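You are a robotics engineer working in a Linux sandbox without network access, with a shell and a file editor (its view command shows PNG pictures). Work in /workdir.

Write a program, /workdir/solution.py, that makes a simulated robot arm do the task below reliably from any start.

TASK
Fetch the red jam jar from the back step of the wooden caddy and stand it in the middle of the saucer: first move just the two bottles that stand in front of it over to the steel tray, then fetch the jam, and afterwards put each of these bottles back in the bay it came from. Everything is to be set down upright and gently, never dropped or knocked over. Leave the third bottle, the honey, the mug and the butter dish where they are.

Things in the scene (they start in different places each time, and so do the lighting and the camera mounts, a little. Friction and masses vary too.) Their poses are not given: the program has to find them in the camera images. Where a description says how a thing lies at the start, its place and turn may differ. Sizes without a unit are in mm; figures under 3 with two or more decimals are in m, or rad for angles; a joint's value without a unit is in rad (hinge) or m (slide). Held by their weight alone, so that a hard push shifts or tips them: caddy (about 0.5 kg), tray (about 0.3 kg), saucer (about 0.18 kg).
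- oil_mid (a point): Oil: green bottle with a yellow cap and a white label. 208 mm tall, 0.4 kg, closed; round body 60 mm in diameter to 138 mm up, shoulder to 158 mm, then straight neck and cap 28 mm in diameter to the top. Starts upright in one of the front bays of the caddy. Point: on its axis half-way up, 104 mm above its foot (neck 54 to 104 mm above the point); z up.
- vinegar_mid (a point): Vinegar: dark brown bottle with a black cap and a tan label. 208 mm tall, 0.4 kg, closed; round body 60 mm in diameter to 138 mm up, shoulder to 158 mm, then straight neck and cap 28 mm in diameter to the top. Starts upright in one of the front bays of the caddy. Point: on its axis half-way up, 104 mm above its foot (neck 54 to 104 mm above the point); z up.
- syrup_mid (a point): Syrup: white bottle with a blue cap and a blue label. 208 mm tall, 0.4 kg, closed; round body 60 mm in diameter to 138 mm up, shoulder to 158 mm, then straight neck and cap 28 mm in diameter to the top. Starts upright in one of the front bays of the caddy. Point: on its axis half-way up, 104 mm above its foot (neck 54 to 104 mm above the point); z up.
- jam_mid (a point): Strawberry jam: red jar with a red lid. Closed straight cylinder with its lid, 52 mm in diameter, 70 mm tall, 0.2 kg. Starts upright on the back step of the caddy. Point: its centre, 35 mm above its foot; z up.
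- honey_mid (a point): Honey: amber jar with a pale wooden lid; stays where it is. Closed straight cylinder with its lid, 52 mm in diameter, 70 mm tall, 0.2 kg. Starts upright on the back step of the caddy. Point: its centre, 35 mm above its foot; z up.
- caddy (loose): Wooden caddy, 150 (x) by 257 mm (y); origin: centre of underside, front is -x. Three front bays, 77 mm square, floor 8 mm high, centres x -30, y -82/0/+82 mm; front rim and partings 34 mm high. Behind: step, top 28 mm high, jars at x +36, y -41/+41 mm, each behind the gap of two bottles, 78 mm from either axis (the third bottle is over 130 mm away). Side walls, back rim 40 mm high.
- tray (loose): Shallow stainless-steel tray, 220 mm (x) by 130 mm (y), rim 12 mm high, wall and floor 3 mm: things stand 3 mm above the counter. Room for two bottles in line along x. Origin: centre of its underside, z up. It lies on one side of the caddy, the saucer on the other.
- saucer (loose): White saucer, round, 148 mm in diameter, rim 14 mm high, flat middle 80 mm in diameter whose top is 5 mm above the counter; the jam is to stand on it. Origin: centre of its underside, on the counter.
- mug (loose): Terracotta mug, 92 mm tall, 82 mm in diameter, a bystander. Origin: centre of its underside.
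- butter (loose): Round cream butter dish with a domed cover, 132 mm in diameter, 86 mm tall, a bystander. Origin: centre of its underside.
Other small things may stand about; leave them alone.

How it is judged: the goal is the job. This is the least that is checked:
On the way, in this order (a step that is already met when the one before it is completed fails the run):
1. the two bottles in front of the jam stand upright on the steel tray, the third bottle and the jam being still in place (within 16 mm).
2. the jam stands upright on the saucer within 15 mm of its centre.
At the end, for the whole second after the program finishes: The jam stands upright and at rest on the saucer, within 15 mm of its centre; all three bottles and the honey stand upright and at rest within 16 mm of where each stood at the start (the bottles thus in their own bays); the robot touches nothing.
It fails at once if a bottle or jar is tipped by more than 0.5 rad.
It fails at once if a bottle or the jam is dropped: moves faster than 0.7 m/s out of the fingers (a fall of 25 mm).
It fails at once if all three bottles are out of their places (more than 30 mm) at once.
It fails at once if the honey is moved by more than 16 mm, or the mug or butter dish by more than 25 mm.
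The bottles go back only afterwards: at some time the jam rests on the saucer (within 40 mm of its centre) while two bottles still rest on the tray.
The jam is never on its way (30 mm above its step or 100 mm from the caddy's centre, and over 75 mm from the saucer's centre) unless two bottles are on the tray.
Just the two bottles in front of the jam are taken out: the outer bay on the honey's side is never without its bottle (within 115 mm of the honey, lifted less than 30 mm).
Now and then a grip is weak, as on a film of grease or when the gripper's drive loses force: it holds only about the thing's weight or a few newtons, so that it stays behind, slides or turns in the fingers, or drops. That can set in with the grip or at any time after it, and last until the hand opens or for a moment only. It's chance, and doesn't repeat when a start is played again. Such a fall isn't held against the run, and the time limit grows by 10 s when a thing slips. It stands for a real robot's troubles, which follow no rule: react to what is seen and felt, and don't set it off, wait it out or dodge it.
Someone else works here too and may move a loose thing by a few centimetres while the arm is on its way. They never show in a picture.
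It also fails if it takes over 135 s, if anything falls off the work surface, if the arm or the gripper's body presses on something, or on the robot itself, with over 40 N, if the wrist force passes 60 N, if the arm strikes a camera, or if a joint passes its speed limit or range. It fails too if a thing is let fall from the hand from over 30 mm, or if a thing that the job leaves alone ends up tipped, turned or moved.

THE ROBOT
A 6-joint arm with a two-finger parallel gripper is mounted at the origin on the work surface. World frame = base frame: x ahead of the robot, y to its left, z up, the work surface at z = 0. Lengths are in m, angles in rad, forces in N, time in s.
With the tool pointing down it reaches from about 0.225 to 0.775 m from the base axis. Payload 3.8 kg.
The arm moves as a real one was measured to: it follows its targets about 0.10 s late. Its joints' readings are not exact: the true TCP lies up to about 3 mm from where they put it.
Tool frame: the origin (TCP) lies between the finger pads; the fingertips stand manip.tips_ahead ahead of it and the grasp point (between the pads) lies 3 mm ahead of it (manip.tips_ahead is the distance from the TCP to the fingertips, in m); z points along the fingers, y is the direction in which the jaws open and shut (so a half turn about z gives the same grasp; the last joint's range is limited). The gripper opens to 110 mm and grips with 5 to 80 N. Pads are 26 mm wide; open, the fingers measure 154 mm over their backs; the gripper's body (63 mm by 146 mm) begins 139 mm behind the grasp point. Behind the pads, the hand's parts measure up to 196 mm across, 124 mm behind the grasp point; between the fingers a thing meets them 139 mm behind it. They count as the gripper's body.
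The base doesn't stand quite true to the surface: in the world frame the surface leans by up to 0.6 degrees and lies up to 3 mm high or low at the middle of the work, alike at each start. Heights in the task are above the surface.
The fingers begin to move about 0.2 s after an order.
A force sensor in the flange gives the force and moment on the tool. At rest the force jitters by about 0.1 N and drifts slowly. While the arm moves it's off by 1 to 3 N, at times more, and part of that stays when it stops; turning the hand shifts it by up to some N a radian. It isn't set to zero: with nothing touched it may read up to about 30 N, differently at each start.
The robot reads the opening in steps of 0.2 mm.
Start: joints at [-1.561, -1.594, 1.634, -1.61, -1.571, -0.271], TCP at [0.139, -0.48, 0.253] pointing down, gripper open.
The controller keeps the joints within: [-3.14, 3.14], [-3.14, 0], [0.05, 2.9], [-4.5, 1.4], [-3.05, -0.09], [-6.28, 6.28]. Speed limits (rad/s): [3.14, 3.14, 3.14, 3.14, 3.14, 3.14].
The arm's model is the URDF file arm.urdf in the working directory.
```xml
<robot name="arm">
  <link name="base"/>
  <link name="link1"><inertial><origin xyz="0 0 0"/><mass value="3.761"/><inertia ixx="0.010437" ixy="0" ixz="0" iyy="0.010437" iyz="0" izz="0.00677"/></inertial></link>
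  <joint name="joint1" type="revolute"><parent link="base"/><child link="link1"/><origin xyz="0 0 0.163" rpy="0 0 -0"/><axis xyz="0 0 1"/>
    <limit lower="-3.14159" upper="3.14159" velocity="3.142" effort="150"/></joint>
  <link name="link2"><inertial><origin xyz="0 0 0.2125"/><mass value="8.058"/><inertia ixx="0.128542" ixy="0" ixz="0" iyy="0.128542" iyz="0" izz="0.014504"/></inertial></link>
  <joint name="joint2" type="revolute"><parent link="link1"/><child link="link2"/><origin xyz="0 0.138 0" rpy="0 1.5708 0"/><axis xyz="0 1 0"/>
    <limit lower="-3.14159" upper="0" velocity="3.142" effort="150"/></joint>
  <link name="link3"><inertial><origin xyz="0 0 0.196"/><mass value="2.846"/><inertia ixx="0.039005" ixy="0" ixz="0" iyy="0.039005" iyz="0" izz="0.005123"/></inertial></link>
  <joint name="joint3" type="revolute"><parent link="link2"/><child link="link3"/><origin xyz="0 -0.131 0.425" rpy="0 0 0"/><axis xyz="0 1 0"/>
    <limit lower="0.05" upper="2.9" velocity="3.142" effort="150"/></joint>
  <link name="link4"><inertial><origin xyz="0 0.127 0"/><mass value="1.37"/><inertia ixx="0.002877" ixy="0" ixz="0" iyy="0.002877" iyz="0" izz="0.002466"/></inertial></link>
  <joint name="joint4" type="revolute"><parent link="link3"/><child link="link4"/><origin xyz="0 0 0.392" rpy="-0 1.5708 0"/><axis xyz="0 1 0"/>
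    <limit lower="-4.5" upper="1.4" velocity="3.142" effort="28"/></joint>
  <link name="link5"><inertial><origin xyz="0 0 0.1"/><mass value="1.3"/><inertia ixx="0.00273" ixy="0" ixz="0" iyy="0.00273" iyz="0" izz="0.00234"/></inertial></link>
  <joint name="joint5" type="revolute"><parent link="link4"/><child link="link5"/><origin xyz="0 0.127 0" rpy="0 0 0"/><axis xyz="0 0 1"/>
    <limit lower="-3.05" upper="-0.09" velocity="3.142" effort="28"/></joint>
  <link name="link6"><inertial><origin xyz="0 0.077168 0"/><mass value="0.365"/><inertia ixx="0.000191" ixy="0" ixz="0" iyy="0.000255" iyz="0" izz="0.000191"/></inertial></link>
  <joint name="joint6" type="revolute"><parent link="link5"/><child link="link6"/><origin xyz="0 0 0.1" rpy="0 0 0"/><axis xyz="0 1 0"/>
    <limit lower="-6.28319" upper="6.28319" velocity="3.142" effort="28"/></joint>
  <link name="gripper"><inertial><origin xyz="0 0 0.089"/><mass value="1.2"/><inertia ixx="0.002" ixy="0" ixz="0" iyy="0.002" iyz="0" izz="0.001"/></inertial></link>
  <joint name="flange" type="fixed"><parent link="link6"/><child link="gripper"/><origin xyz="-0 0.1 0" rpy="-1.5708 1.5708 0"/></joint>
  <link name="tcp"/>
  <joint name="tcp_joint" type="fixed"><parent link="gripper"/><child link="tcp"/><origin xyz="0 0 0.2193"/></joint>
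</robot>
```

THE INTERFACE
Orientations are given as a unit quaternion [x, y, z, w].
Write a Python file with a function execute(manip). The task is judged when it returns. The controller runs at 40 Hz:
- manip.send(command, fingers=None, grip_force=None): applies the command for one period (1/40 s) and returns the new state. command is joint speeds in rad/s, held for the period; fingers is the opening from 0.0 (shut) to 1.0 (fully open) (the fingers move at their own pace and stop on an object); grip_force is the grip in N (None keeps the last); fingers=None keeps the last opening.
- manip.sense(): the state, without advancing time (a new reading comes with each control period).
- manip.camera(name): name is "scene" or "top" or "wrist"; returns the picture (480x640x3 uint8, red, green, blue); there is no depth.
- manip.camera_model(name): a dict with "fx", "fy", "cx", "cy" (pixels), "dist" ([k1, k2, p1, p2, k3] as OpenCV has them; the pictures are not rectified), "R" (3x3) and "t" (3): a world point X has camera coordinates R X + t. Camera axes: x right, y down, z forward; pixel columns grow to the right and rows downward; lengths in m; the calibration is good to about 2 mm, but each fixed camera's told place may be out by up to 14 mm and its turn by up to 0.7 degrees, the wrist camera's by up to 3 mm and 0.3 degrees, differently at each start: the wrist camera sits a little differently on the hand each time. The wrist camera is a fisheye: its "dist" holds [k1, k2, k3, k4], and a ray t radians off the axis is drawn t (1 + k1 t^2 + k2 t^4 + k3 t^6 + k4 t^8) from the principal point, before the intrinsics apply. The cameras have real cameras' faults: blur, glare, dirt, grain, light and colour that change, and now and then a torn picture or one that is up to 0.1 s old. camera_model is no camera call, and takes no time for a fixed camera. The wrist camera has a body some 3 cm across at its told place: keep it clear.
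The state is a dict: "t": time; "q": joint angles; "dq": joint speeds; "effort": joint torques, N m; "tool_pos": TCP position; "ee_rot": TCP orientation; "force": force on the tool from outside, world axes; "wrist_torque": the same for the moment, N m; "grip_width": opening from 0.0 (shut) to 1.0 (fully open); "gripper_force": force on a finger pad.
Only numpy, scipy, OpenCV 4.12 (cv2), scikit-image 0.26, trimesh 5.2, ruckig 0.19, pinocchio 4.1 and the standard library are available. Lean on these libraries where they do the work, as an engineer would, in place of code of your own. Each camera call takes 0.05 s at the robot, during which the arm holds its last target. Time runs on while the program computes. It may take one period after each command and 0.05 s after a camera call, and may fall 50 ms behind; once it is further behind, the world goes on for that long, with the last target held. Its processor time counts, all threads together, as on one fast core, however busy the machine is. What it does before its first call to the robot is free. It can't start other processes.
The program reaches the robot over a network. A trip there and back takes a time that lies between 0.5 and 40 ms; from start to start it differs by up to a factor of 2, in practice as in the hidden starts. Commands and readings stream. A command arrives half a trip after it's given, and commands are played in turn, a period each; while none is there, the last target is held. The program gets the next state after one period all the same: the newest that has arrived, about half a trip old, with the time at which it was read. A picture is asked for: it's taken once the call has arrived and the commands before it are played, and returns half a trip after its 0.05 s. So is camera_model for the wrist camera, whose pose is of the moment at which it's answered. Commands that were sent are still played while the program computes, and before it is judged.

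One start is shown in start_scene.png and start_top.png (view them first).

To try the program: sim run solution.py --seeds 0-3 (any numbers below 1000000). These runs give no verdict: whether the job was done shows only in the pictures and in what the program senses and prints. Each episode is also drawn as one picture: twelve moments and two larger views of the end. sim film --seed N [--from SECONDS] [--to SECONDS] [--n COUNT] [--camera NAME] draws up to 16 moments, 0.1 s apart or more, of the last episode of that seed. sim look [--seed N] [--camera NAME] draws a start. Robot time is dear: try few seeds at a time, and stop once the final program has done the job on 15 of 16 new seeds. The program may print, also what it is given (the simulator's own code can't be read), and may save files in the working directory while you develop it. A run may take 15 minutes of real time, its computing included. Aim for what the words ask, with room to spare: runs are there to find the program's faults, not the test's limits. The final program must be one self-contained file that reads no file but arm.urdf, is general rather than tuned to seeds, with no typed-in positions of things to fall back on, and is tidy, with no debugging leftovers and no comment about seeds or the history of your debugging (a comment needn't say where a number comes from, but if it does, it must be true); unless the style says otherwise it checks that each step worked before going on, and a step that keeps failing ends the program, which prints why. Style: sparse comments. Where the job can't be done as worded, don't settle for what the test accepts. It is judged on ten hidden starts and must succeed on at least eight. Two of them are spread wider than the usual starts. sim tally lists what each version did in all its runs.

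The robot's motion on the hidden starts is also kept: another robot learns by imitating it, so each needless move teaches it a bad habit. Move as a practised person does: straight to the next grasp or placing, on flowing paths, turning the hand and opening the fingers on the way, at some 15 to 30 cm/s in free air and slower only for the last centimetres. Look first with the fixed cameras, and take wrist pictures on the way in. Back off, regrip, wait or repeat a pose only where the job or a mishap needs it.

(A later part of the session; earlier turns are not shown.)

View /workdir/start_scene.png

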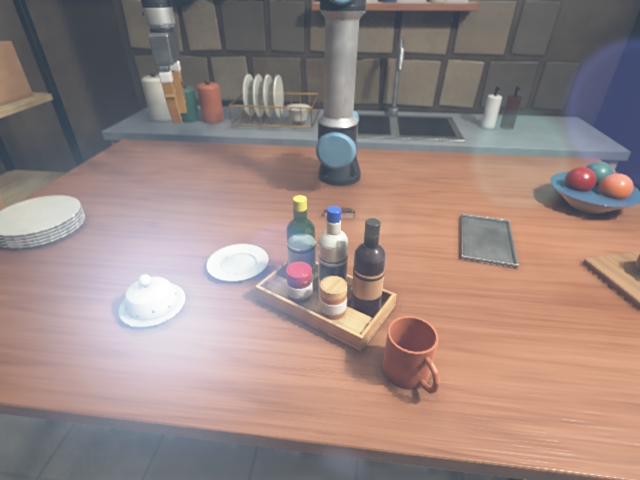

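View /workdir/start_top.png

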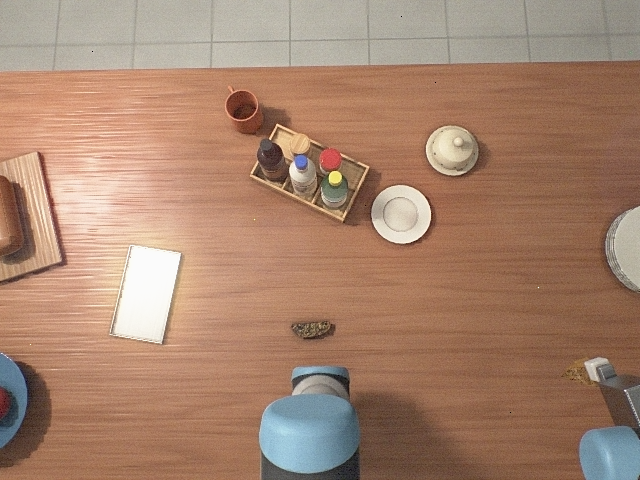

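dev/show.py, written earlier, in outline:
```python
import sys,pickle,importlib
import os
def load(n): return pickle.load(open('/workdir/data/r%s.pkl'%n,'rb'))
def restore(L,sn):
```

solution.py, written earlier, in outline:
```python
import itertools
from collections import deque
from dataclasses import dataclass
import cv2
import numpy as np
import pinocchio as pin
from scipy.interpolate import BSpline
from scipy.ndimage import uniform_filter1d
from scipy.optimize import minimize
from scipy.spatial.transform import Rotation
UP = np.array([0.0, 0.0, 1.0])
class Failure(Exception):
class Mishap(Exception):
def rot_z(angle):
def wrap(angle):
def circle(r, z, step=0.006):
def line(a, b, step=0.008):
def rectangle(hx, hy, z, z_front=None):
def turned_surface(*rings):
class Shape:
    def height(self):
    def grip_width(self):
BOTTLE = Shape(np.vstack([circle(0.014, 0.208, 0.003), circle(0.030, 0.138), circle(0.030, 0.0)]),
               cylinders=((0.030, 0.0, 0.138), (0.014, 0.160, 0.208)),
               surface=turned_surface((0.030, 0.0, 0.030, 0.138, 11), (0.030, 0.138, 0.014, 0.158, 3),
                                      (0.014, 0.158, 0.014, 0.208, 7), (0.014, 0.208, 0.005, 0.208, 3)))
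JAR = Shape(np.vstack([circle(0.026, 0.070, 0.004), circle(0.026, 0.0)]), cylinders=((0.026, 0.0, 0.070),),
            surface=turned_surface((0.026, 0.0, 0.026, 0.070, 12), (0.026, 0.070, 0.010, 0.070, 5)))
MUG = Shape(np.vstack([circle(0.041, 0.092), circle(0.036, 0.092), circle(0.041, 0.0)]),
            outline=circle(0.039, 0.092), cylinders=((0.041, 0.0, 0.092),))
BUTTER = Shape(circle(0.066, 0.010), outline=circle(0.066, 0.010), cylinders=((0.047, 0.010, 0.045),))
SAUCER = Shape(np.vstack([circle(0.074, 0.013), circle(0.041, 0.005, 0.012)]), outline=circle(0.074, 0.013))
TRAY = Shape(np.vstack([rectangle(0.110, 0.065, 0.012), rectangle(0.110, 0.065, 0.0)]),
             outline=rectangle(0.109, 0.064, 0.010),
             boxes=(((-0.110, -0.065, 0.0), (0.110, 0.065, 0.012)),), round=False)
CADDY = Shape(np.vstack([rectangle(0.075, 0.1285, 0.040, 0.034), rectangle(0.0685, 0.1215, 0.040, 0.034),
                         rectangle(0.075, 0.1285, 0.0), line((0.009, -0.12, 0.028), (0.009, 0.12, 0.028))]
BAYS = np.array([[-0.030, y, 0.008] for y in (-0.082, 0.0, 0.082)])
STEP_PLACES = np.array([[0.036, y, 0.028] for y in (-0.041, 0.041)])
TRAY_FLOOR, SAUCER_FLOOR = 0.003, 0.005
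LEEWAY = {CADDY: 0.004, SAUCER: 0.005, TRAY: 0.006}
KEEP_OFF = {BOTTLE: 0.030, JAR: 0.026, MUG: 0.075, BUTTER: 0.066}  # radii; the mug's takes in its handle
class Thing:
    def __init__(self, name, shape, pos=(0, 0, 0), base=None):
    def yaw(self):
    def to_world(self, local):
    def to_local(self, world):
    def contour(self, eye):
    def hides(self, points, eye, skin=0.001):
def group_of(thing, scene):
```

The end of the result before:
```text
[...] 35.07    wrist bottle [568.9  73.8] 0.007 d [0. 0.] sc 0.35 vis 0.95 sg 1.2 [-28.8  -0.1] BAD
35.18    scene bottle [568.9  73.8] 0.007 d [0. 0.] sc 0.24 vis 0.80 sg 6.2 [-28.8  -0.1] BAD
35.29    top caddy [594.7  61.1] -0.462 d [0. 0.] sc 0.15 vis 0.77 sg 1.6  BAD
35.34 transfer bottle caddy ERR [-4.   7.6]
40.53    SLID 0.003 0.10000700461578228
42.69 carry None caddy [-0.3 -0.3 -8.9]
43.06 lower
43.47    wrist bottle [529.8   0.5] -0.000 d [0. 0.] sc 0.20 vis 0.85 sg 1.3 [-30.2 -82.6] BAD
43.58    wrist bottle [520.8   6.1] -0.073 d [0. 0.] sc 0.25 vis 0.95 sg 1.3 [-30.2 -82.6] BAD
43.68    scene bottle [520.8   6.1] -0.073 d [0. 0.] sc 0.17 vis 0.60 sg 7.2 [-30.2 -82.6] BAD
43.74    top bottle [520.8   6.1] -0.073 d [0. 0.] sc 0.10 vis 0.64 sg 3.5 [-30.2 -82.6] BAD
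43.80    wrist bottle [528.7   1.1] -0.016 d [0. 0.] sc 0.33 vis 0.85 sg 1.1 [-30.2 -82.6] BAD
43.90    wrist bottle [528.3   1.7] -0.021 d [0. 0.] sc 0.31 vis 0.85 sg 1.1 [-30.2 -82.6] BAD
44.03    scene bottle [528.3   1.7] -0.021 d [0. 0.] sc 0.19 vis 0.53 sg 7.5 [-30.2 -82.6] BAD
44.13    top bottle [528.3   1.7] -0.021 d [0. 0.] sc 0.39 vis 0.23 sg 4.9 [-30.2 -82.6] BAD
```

```bash
cd /workdir; awk '$1>19.5 && $1<24.5 || $1>30 && $1<36' data/r1.txt | grep -v track; echo; awk '$1>19.2 && $1<21.5 || $1>30.5 && $1<36|| $1>38.5 && $1<43.5' data/r4.txt| grep -v track; python dev/show.py 1 20.05 20.43 31.2 32.94 33.4 34.75; cp dev/z.png dev/z2.png;  python dev/show.py 4 19.6 20.02 31.1 33.47 40.53 43.47
```

View /workdir/dev/z2.png

View /workdir/dev/z.png

```text
20.00    wrist caddy [639.2 100. ] 0.017 d [0.8 1.8] sc 0.64 vis 0.81 sg 0.4  
20.00 pick jam 49.5
20.43    held dz 9.0 sw 0.000 cost 0.005 null 0.189 [-2.9  3.8  0. ]
20.43    SLID 0.009000000000000001 1.199971839669131e-05
20.45 carry sliding saucer [129.  430.7  36.6]
21.40 lower
21.77    wrist caddy [638.9 100.1] 0.018 d [0.6 1.8] sc 0.63 vis 0.89 sg 0.3  
21.77    wrist jam [676.2  58.4] -0.000 d [ 0.9 -3. ] sc 0.73 vis 1.00 sg 1.2 [ 37.2 -40.5] 
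22.50    wrist caddy [638.9 100.4] 0.020 d [0.6 2.2] sc 0.61 vis 0.81 sg 0.4  
22.50 pick jam 49.3
22.94    held dz 0.0 sw 0.000 cost 0.007 null 0.007 [-2.9  3.5 -0. ]
31.03    wrist tray [503.8 389.9] 0.189 d [1. 1.] sc 0.61 vis 0.82 sg 0.9  
31.03 pick bottle 25.1
31.37    held dz 0.0 sw 0.000 cost 0.007 null 0.007 [-2.7  3.5  0. ]
32.94    held dz -3.0 sw 0.100 cost 0.113 null 0.209 [-2.7  3.5  0. ]
32.94    SLID -0.003 0.10000250912213943
32.94    wrist caddy [637.9  96.2] 0.020 d [-1.  -4.2] sc 0.68 vis 0.79 sg 0.9  
33.52    held dz 0.0 sw -0.025 cost 0.101 null 0.106 [-2.7  3.5 -3. ]
33.52    wrist caddy [641.8  93.5] 0.017 d [ 2.9 -6.9] sc 0.67 vis 0.91 sg 0.7  
33.99 carry bump caddy [ 0.9 -0.8 25.6]
34.20    held dz 0.0 sw -0.025 cost 0.108 null 0.108 [-2.7  3.5 -3. ]
34.20    wrist caddy [639.1  98. ] 0.020 d [ 0.2 -2.3] sc 0.72 vis 0.95 sg 0.7  
34.35 lower
34.73    wrist caddy [639.1  98. ] 0.020 d [ 0.2 -2.4] sc 0.63 vis 0.92 sg 0.5  
34.73    wrist bottle [612.1  -1.8] 0.000 d [  0.4 -18.8] sc 0.51 vis 0.94 sg 1.4 [ -28.8 -101.7] 
35.63    wrist caddy [639.5  97.2] 0.021 d [ 0.6 -3.2] sc 0.66 vis 1.00 sg 0.5  
35.63    wrist bottle [612.5 -41.3] 0.000 d [  0.4 -39.4] sc 0.36 vis 1.00 sg 1.9 [ -29.2 -141.1] 

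19.57    wrist caddy [598.8  58.9] -0.483 d [ 2.4 -1.3] sc 0.43 vis 0.79 sg 0.4  
19.57 pick jam 49.5
20.02    held dz 12.0 sw -0.025 cost 0.018 null 0.293 [-2.5  1.5  0. ]
20.02    SLID 0.012 -1.3907093182417345e-06
20.05 carry sliding saucer [ 216.1 -413.5   33.2]
20.88 lower
21.28    wrist caddy [599.2  60.3] -0.467 d [0.4 1.4] sc 0.44 vis 0.87 sg 0.4  
21.28    wrist jam [613.2  11.7] 0.000 d [-0.2 -1.1] sc 0.71 vis 1.00 sg 1.0 [ 34.7 -35.1] 
30.92    wrist tray [ 409.  -328.1] -0.007 d [2.8 1. ] sc 0.76 vis 0.59 sg 0.8  
30.92 pick bottle 25.1
31.25    held dz 0.0 sw 0.000 cost 0.002 null 0.002 [-2.5  1.3  0. ]
32.86    held dz -3.0 sw 0.075 cost 0.047 null 0.086 [-2.5  1.3  0. ]
32.86    wrist caddy [595.4  59.5] -0.469 d [-1.8  0.1] sc 0.75 vis 1.00 sg 0.6  
33.47    held dz -3.0 sw 0.075 cost 0.045 null 0.103 [-2.5  1.3  0. ]
33.47    SLID -0.003 0.0750009884444414
33.47    wrist caddy [594.5  60.4] -0.468 d [-2.7  1. ] sc 0.71 vis 0.89 sg 0.6  
34.02 carry bump caddy [ 0.2 -0.5 23.2]
34.23    held dz 0.0 sw 0.025 cost 0.048 null 0.054 [-2.5  1.3 -3. ]
34.23    wrist caddy [594.   61.1] -0.469 d [-3.2  1.7] sc 0.70 vis 0.79 sg 0.7  
34.56 lower
34.97    wrist caddy [595.4  60.9] -0.451 d [ 1.5 -0.2] sc 0.54 vis 0.90 sg 0.6  
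34.97    wrist bottle [569.5  73.3] 0.018 d [0. 0.] sc 0.36 vis 0.95 sg 1.1 [-28.8  -0.1] BAD
35.07    wrist caddy [594.7  61.1] -0.462 d [-0.8  0.2] sc 0.56 vis 0.91 sg 0.5  
35.07    wrist bottle [568.9  73.8] 0.007 d [0. 0.] sc 0.35 vis 0.95 sg 1.2 [-28.8  -0.1] BAD
35.18    scene caddy [594.6  59.9] -0.437 d [-0.  -1.1] sc 0.47 vis 0.93 sg 2.8  
35.18    scene bottle [568.9  73.8] 0.007 d [0. 0.] sc 0.24 vis 0.80 sg 6.2 [-28.8  -0.1] BAD
35.29    top caddy [594.7  61.1] -0.462 d [0. 0.] sc 0.15 vis 0.77 sg 1.6  BAD
35.34    wrist caddy [593.9  60.7] -0.467 d [-0.8 -0.4] sc 0.60 vis 0.91 sg 0.5  
35.34    wrist bottle [566.9  82.7] 0.002 d [-1.2  9.3] sc 0.36 vis 0.97 sg 1.2 [-34.    7.6] 
35.34 transfer bottle caddy ERR [-4.   7.6]
38.76    wrist tray [ 407.8 -329. ] -0.014 d [1.6 0.2] sc 0.90 vis 0.92 sg 1.1  
38.76 pick bottle 25.1
39.14    held dz 0.0 sw 0.000 cost 0.004 null 0.004 [-1.5 -0.2  0. ]
40.53    held dz 3.0 sw 0.100 cost 0.139 null 0.432 [-1.5 -0.2  0. ]
40.53    SLID 0.003 0.10000700461578228
40.53    wrist caddy [596.5  59.4] -0.466 d [ 2.7 -1.3] sc 0.55 vis 0.91 sg 0.7  
41.12    held dz -18.0 sw 0.075 cost 0.290 null 0.361 [-1.5 -0.2  3. ]
41.12    wrist caddy [597.9  65.8] -0.474 d [4.1 5.2] sc 0.56 vis 1.00 sg 0.7  
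42.69 carry None caddy [-0.3 -0.3 -8.9]
42.90    held dz -18.0 sw -0.100 cost 0.466 null 0.611 [-1.5 -0.2  3. ]
42.90    wrist caddy [594.9  61.1] -0.477 d [1.  0.5] sc 0.53 vis 0.93 sg 0.6  
43.06 lower
43.47    wrist caddy [594.2  61.1] -0.484 d [0.4 0.4] sc 0.47 vis 0.93 sg 0.5  
43.47    wrist bottle [529.8   0.5] -0.000 d [0. 0.] sc 0.20 vis 0.85 sg 1.3 [-30.2 -82.6] BAD
```

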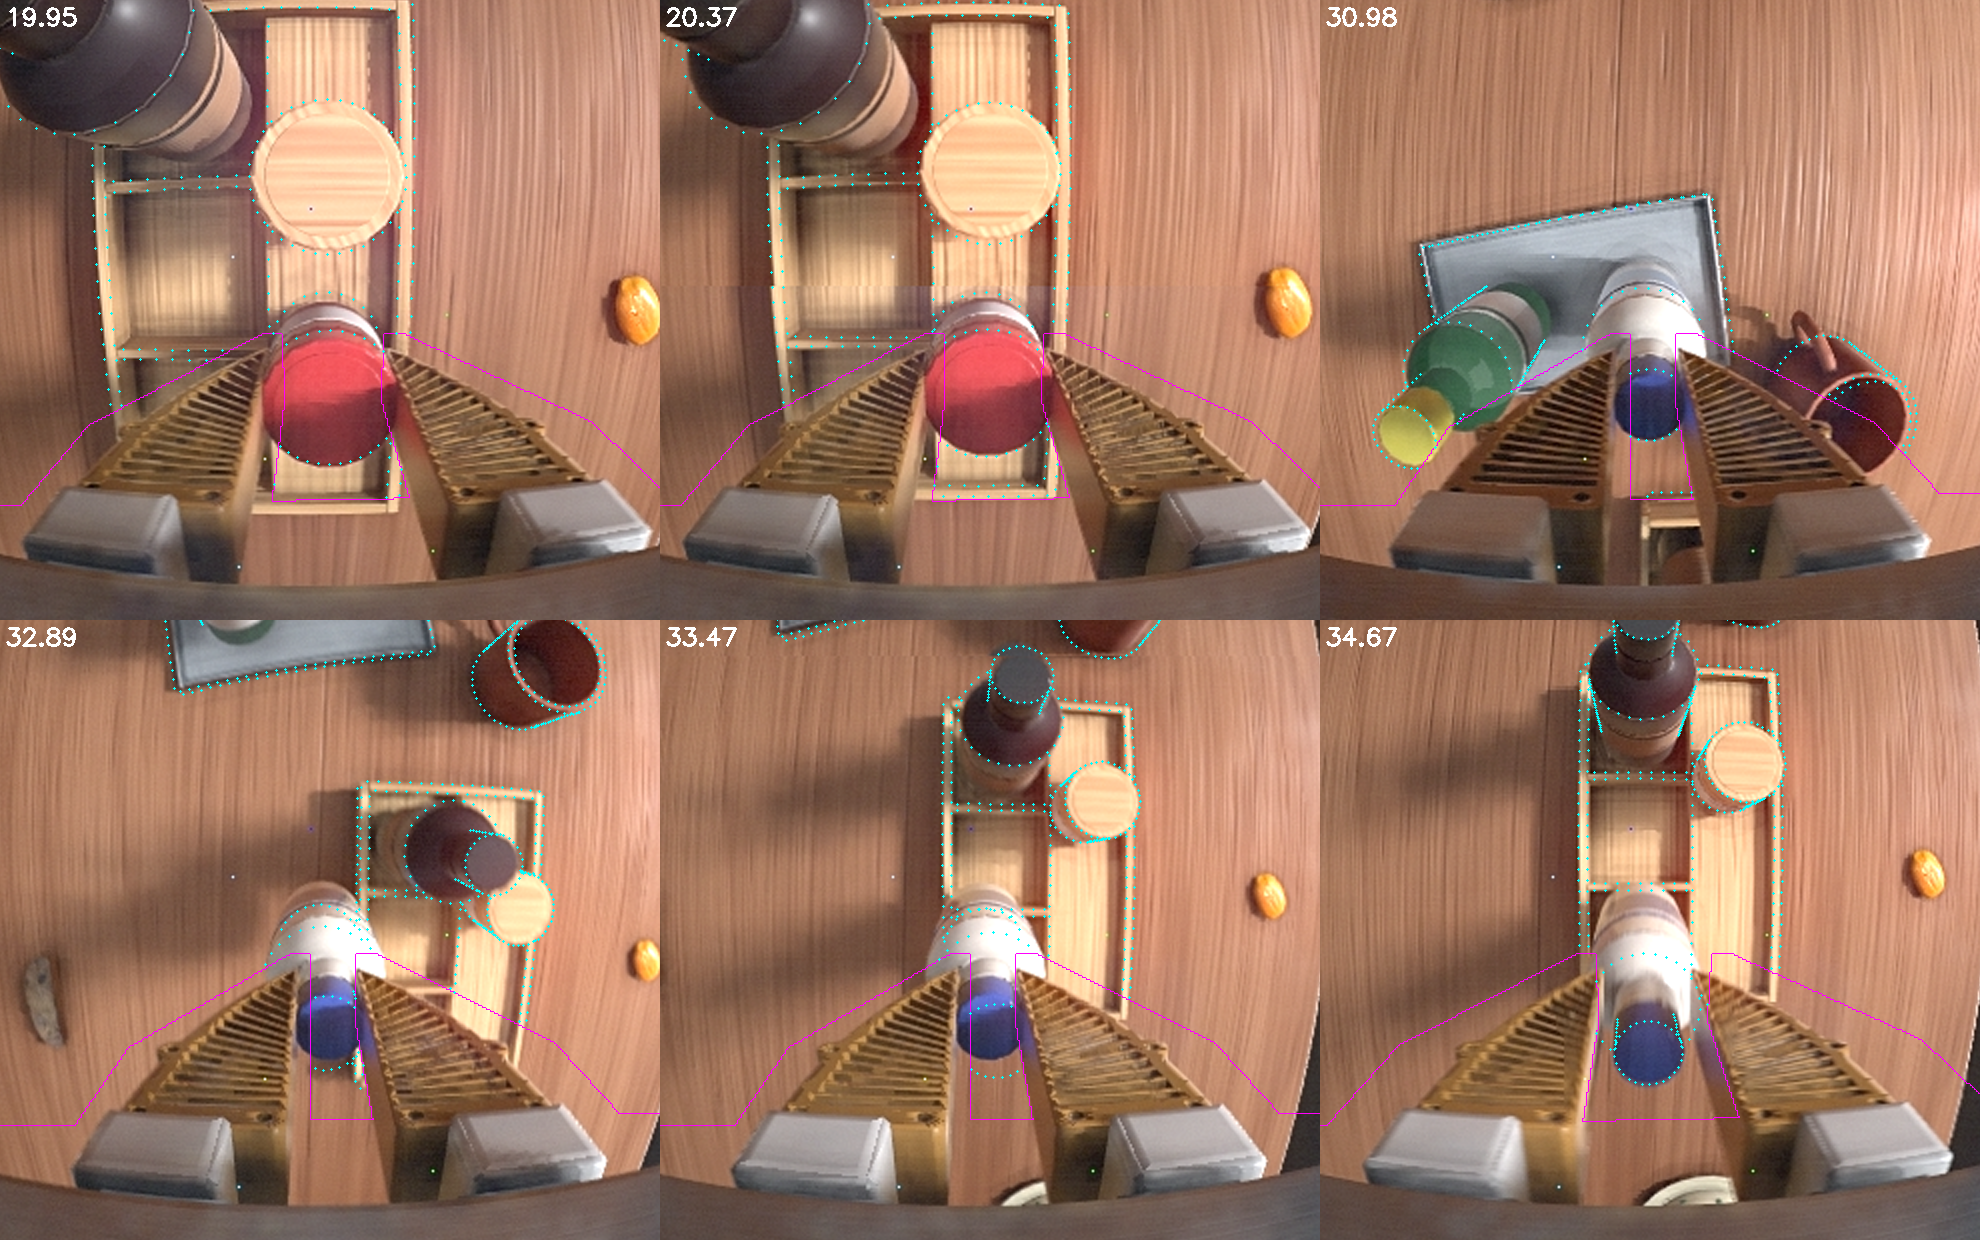

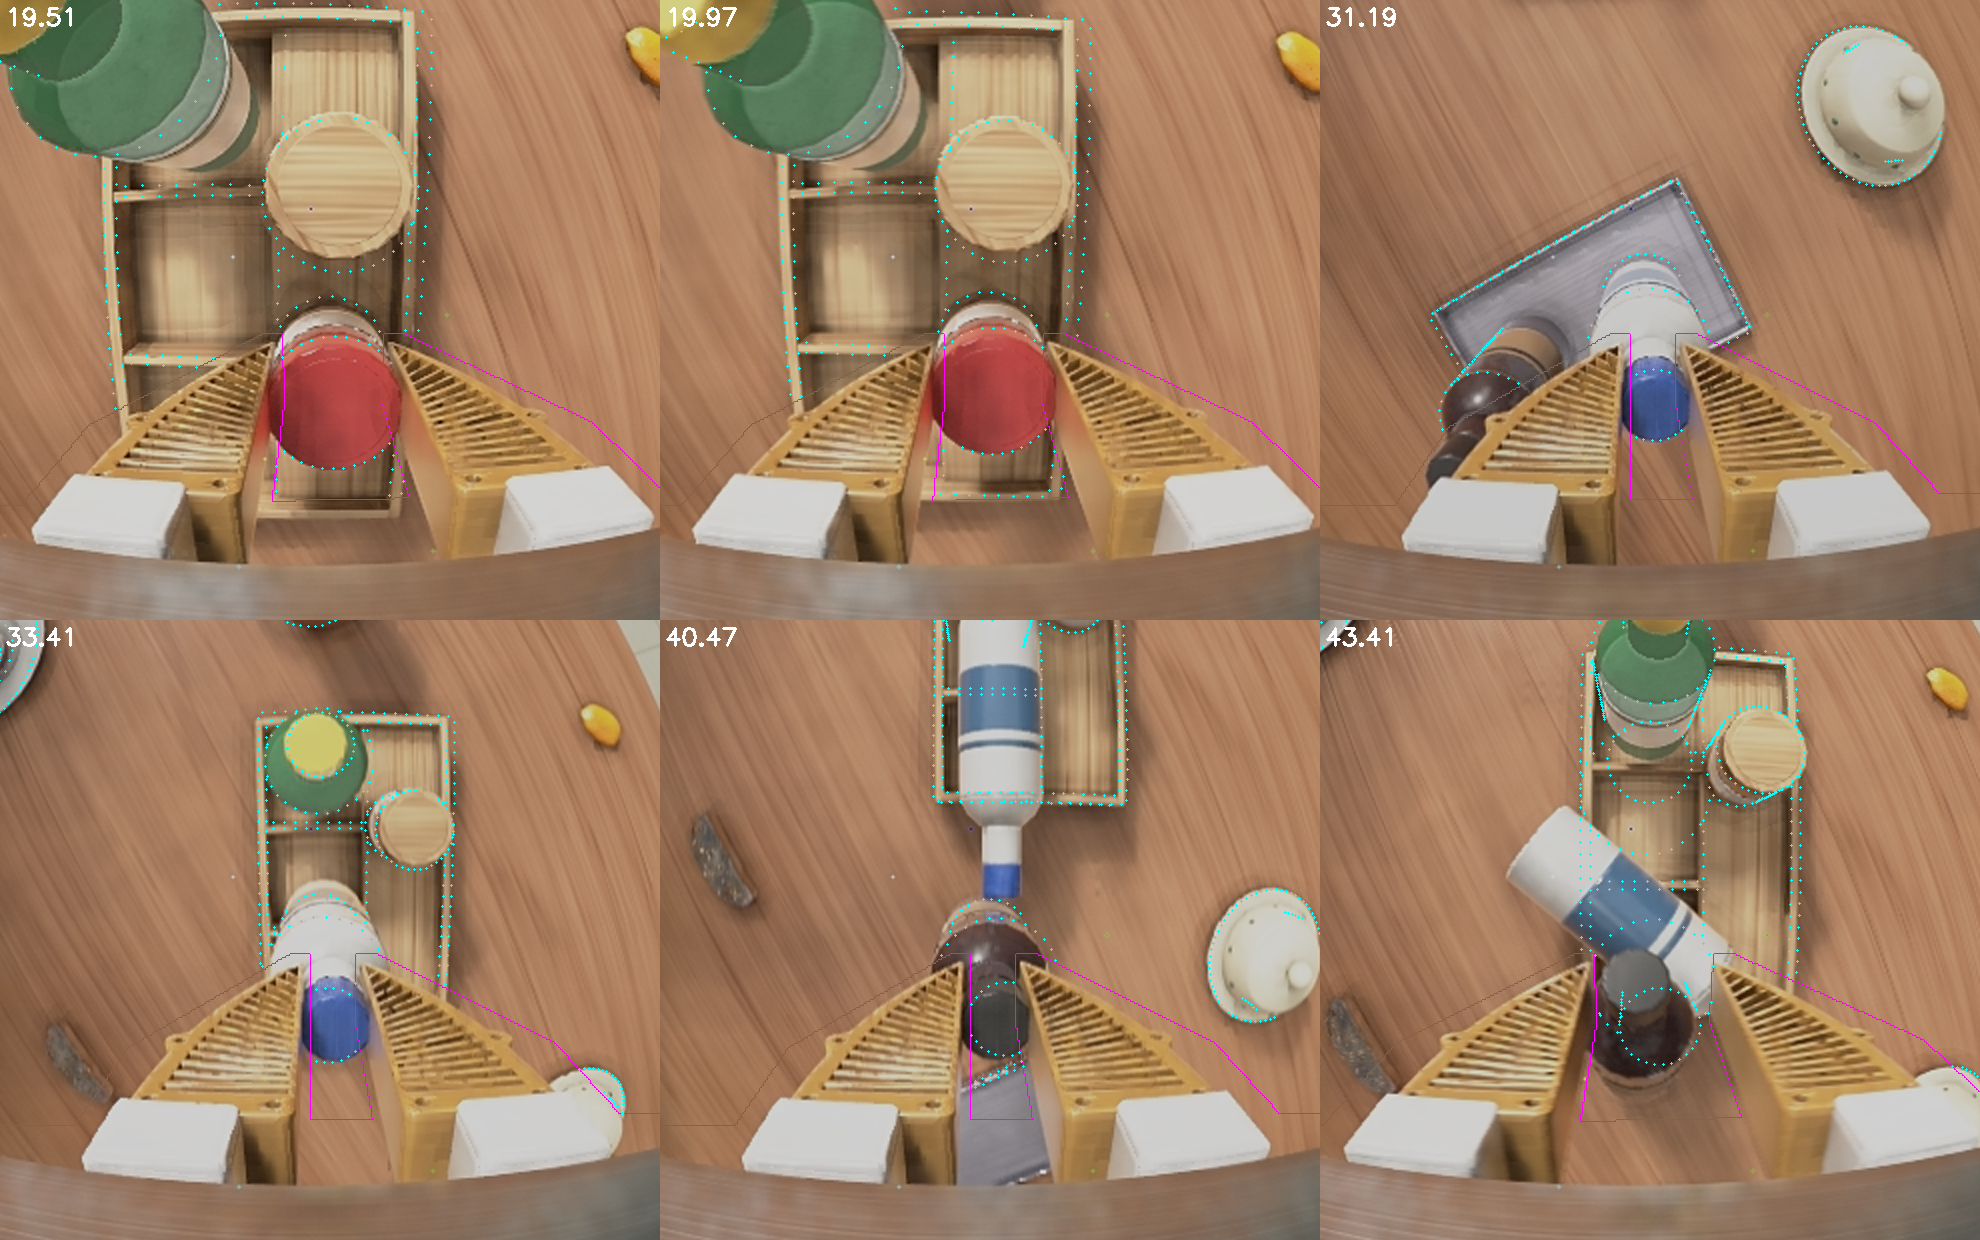

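```bash
cd /workdir; python dev/plot.py 4 18.5 26.5; cat > dev/t4.py <<'E'
from show import *
import solution as S
cv2.setNumThreads(1)
V=[]
for n in '0123':
    L=load(n)
    for sn in L['snaps']:
        if L['pics'][sn['pic']][0]!='wrist': continue
        v,sc,img,t=restore(L,sn)
        c=[x for x in sc if x.name=='caddy'][0]
        if t<30 and np.linalg.norm(v.tool[0][:2]-c.pos[:2])<.1 and v.tool[0][2]<.2:
            v.raw,v.field=edge_field(v.lab,v.valid); v.soft=cv2.GaussianBlur(v.field,(7,7),1.3)
            for x in sc:
                if x.base is c: x.base=None
            pos=c.pos.copy()
            align(v,[c],sc,pos,np.eye(6)[[0,1,5,2]],[grid((.006,.001),(.006,.001),(.03,.01),(.004,.004))],[.02,.02,.1,.005]); V.append((v,sc,c))
print(len(V),np.round([c.pos[2]*1000 for v,sc,c in V]))
def prof(f,vals):
    out=[]
    for a in vals:
        r=[]
        for v,sc,c in V:
            e=f(a); p=c.to_world(e[:,:3]); ok=~np.any([x.hides(p,v.eye) for x in sc if x is not c],0); uv=v.project(p); ok&=v.sees(uv)
            if ok.sum()>4: r.append(np.sqrt(sample(v.raw,uv[:,:1],uv[:,1:])[ok,0,2]).mean())
        out.append('%g:%.0f'%(round(a*1000),np.mean(r)))
    print(' '.join(out))
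print('front');prof(lambda a:line((a,-.11,.034),(a,.11,.034)),np.arange(-80,-63)/1000)
print('back');prof(lambda a:line((a,-.11,.04),(a,.11,.04)),np.arange(64,81)/1000)
print('side');prof(lambda a:np.vstack([line((-.06,a,.04),(.06,a,.04)),line((-.06,-a,.04),(.06,-a,.04))]),np.arange(116,134)/1000)
print('step');prof(lambda a:line((a,-.11,.028),(a,.11,.028)),np.arange(2,16)/1000)
print('part');prof(lambda a:np.vstack([line((-.06,a,.034),(.0,a,.034)),line((-.06,-a,.034),(.0,-a,.034))]),np.arange(34,49)/1000)
E
python dev/t4.py
```

View /workdir/dev/p.png

```text
24 [-0. -1. -0. -1.  0. -4. -4. -2. -2.  1. -2. -2. -2. -3. -3. -3. -3. -2.
 -3. -1. -2.  0.  0. -1.]
front
-80:19 -79:22 -78:32 -77:67 -76:123 -75:167 -74:159 -73:104 -72:50 -71:71 -70:129 -69:165 -68:156 -67:111 -66:71 -65:53 -64:54
back
64:82 65:71 66:74 67:98 68:144 69:167 70:137 71:83 72:47 73:74 74:139 75:164 76:124 77:66 78:34 79:27 80:30
side
116:70 117:66 118:60 119:61 120:88 121:143 122:185 123:176 124:115 125:61 126:75 127:126 128:145 129:118 130:72 131:39 132:26 133:21
step
2:51 3:53 4:49 5:51 6:63 7:92 8:121 9:115 10:81 11:56 12:42 13:36 14:41 15:39
part
34:47 35:42 36:44 37:62 38:85 39:83 40:60 41:55 42:86 43:118 44:114 45:73 46:44 47:41 48:46
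```

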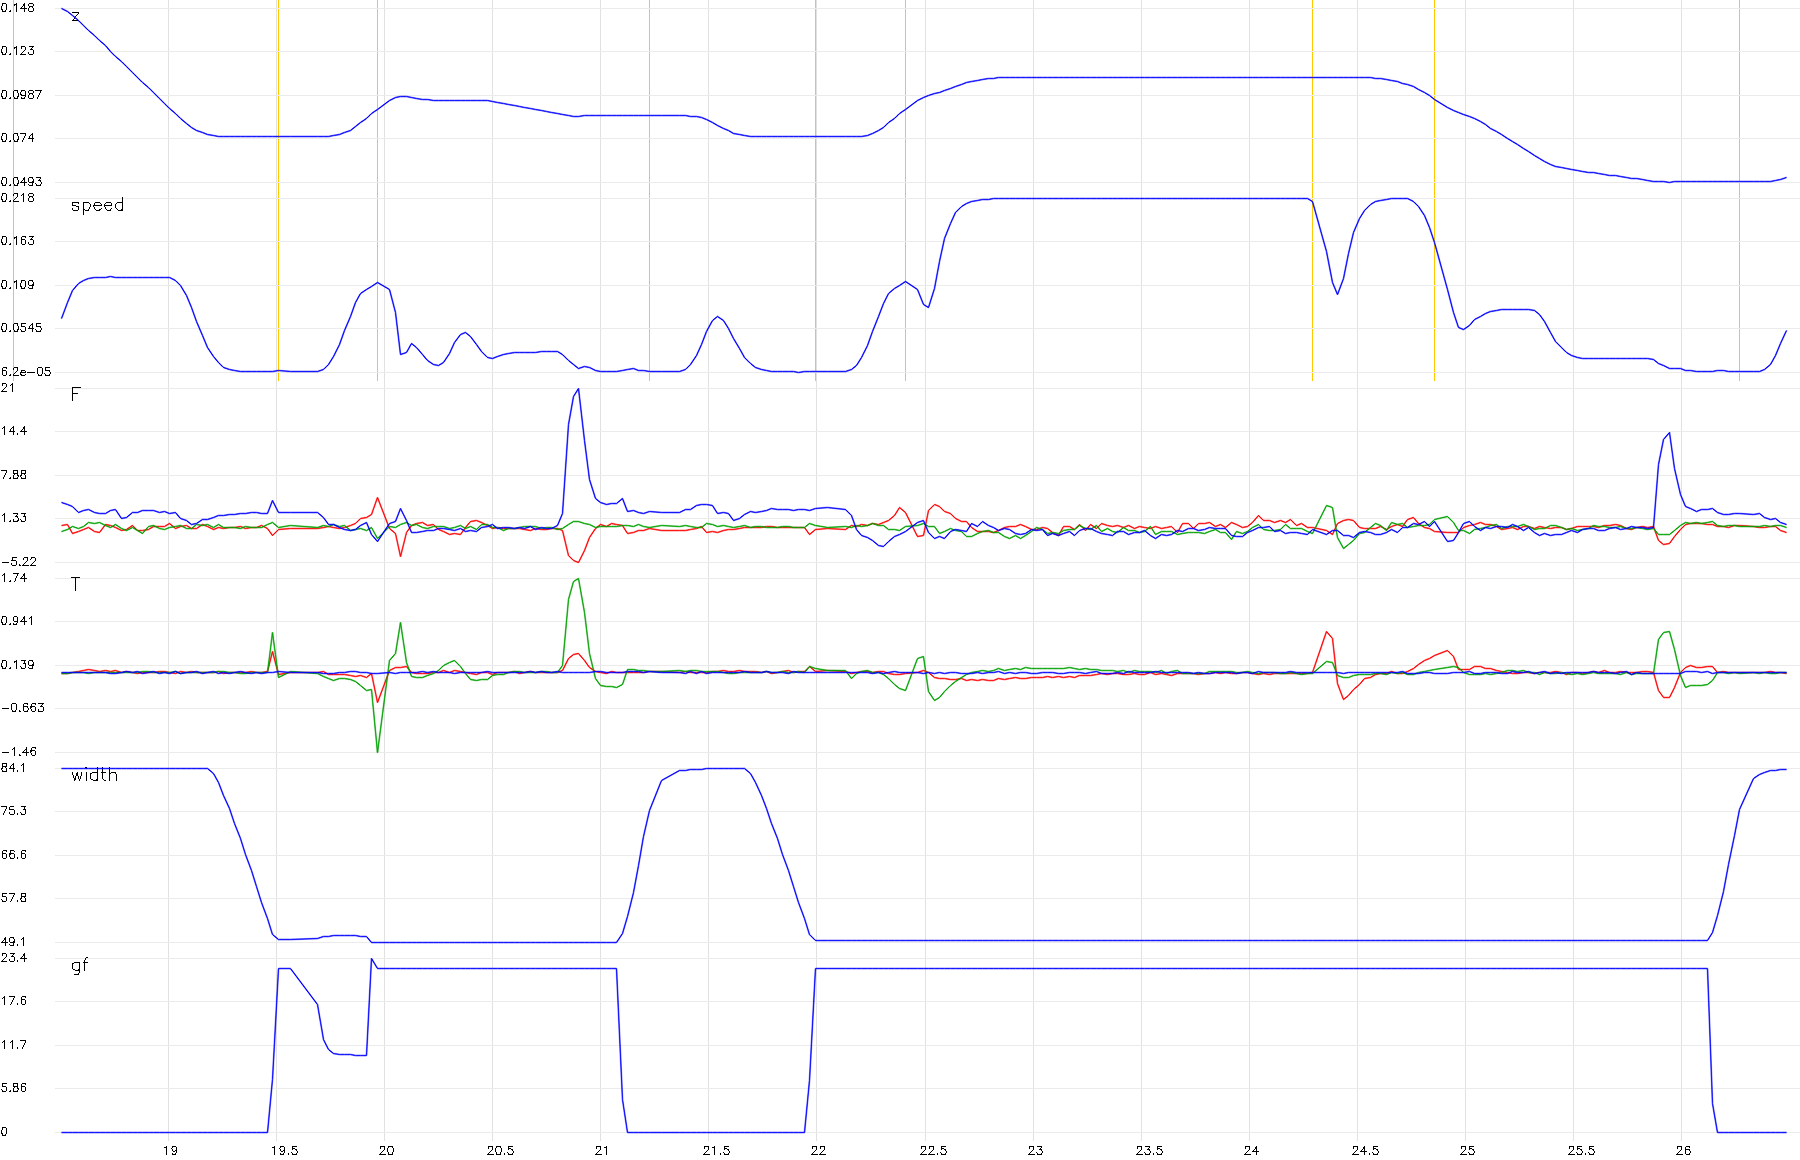

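```bash
cd /workdir; python - <<'E'
import pickle,numpy as np
for n,a,b in((1,19.8,20.5),(4,19.4,20.05),(2,17.0,17.0)):
  L=pickle.load(open('/workdir/data/r%d.pkl'%n,'rb'))
  for s in L['states']:
    if a<s['t']<b: print('%.3f'%s['t'],s.get('fingers') and round(s['fingers']*110,1),s['tool_pos'].round(4),s['force'].round(1),round(s['grip_width']*110,1),round(s['gripper_force'],1))
  print()
for n in range(5):
  L=pickle.load(open('/workdir/data/r%d.pkl'%n,'rb'));S=L['states']
  print(n,[(round(a['t'],2),round(b['t']-a['t'],2)) for a,b in zip(S,S[1:]) if b['t']-a['t']>.04 and b['cmd'] is not None], np.round(sorted(set(round(b['t']-a['t'],3) for a,b in zip(S,S[1:]) if b['cmd'] is None)),3))
E
```

```text
19.825 35.2 [0.6789 0.0585 0.075 ] [-4.1  1.9 -2.7] 65.9 0.0
19.850 32.0 [0.6789 0.0585 0.075 ] [-4.2  1.9 -2.6] 62.6 0.0
19.875 28.7 [0.6789 0.0585 0.075 ] [-4.   2.  -2.6] 59.4 0.0
19.900 25.5 [0.6789 0.0585 0.075 ] [-4.2  1.9 -2.9] 56.2 0.0
19.925 22.2 [0.6789 0.0585 0.075 ] [-4.1  1.9 -3. ] 52.9 0.0
19.950 19.0 [0.679  0.0585 0.075 ] [-5.4  1.8 -2.9] 49.7 17.8
20.000 None [0.6789 0.0585 0.075 ] [-4.2  2.1 -2.6] 49.5 22.0
20.092 15.7 [0.6789 0.0585 0.075 ] [-4.   1.9 -2.7] 49.5 22.0
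20.117 12.5 [0.6789 0.0585 0.075 ] [-3.6  2.  -4.3] 49.5 22.0
20.142 9.2 [0.6788 0.0585 0.0752] [-4.   2.  -5.1] 49.5 21.5
20.167 6.0 [0.6787 0.0585 0.0755] [-3.9  2.1 -5.6] 49.5 21.1
20.192 2.7 [0.6787 0.0585 0.0763] [-4.   2.3 -5.6] 49.5 20.9
20.217 0.0 [0.6786 0.0585 0.0775] [-4.2  2.5 -6.1] 49.5 20.8
20.242 0.0 [0.6786 0.0585 0.0791] [-3.8  2.4 -6.5] 49.5 20.8
20.267 0.0 [0.6785 0.0584 0.0812] [-2.8  2.9 -6.5] 49.5 20.8
20.292 0.0 [0.6785 0.0582 0.0836] [-3.4  3.3 -6.1] 49.3 20.8
20.317 0.0 [0.6783 0.0578 0.0862] [-3.5  3.2 -6.5] 49.3 22.0
20.342 0.0 [0.678  0.057  0.0887] [-3.1  3.8 -5.5] 49.3 22.0
20.367 0.0 [0.6775 0.0557 0.0912] [-2.8  3.7 -5.2] 49.3 22.0
20.425 None [0.6756 0.051  0.0962] [-3.5  1.3 -4.9] 49.3 22.0
20.450 0.0 [0.675  0.0493 0.0976] [-4.1  0.6 -4.6] 49.3 22.0
20.475 0.0 [0.6749 0.0486 0.0982] [-4.8 -1.7 -2.7] 49.3 22.0

19.408 28.7 [0.6134 0.01   0.075 ] [-1.4  0.9 -2. ] 60.2 0.0
19.433 25.5 [0.6134 0.01   0.075 ] [-1.1  0.9 -2. ] 57.0 0.0
19.458 22.2 [0.6134 0.01   0.075 ] [-1.6  1.2 -2.1] 53.8 0.0
19.483 19.0 [0.6135 0.01   0.075 ] [-2.6  1.7 -0.1] 50.5 7.0
19.508 15.7 [0.6134 0.01   0.075 ] [-1.7  0.8 -1.9] 49.5 22.0
19.567 None [0.6134 0.01   0.075 ] [-1.6  1.1 -1.9] 49.5 22.0
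19.692 12.5 [0.6134 0.01   0.075 ] [-1.5  0.9 -2. ] 49.7 17.2
19.717 9.2 [0.6134 0.01   0.075 ] [-1.4  1.1 -2.6] 50.1 12.4
19.742 6.0 [0.6134 0.01   0.0751] [-1.3  0.9 -3.7] 50.1 11.1
19.767 2.7 [0.6133 0.01   0.0755] [-1.5  1.2 -3.8] 50.3 10.6
19.792 0.0 [0.6133 0.01   0.0761] [-1.6  0.9 -4.2] 50.3 10.5
19.817 0.0 [0.6132 0.01   0.0772] [-1.4  1.1 -4.5] 50.3 10.4
19.842 0.0 [0.6132 0.01   0.0787] [-1.1  0.5 -4.6] 50.3 10.4
19.867 0.0 [0.6131 0.01   0.0807] [-0.8  0.5 -4.6] 50.3 10.4
19.892 0.0 [0.613 0.01  0.083] [-0.1  0.7 -3.9] 50.1 10.4
19.917 0.0 [0.6127 0.01   0.0856] [ 0.1  0.3 -3.4] 50.1 10.4
19.942 0.0 [0.612  0.01   0.0881] [ 0.5  0.9 -5.3] 49.1 23.4
19.967 0.0 [0.6107 0.0102 0.0905] [ 3.1 -0.9 -6.3] 49.1 22.0
20.025 None [0.6059 0.0108 0.0957] [-1.6  1.  -3.5] 49.1 22.0


0 [(0.11, 1.38), (3.77, 0.07), (4.27, 0.08), (4.66, 0.09), (5.81, 0.09), (7.78, 0.09), (8.18, 0.09), (9.38, 0.08), (10.83, 0.09), (11.41, 0.08), (11.69, 0.09), (15.03, 0.08), (15.43, 0.09), (16.63, 0.08), (18.55, 0.08), (30.86, 0.09), (35.77, 0.08), (36.2, 0.07), (37.48, 0.08)] [0.05  0.058]
1 [(0.11, 0.98), (3.64, 0.09), (7.1, 0.08), (7.81, 0.08), (9.31, 0.08), (12.6, 0.09), (15.18, 0.08), (16.56, 0.07), (18.82, 0.08), (20.0, 0.09), (21.77, 0.1), (22.5, 0.11), (33.52, 0.08), (34.73, 0.08), (35.63, 0.08), (39.21, 0.07)] [0.05  0.058 0.1   0.108 0.133]
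2 [(0.11, 0.96), (10.78, 0.07), (11.93, 0.11), (13.44, 0.09), (14.06, 0.08), (15.47, 0.08), (17.65, 0.09), (18.82, 0.08), (26.67, 0.08), (27.29, 0.08), (28.62, 0.08), (35.48, 0.08)] [0.05  0.058 0.133]
3 [(0.12, 1.05), (3.45, 0.07), (3.98, 0.08), (7.7, 0.08), (9.88, 0.07), (12.16, 0.07), (13.86, 0.07), (18.57, 0.07), (21.39, 0.08), (22.61, 0.08), (30.05, 0.08), (33.3, 0.08), (34.61, 0.08), (38.52, 0.08), (41.58, 0.07), (42.92, 0.08)] [0.058 0.067 0.15 ]
4 [(0.12, 0.84), (3.56, 0.08), (3.84, 0.1), (4.08, 0.07), (12.34, 0.08), (15.04, 0.07), (18.34, 0.09), (19.57, 0.12), (21.28, 0.08), (22.05, 0.08), (32.86, 0.08), (33.47, 0.08), (34.23, 0.08), (35.34, 0.07), (38.76, 0.08), (41.12, 0.07), (42.9, 0.08)] [0.05  0.058 0.067 0.1   0.108 0.117 0.133]
```

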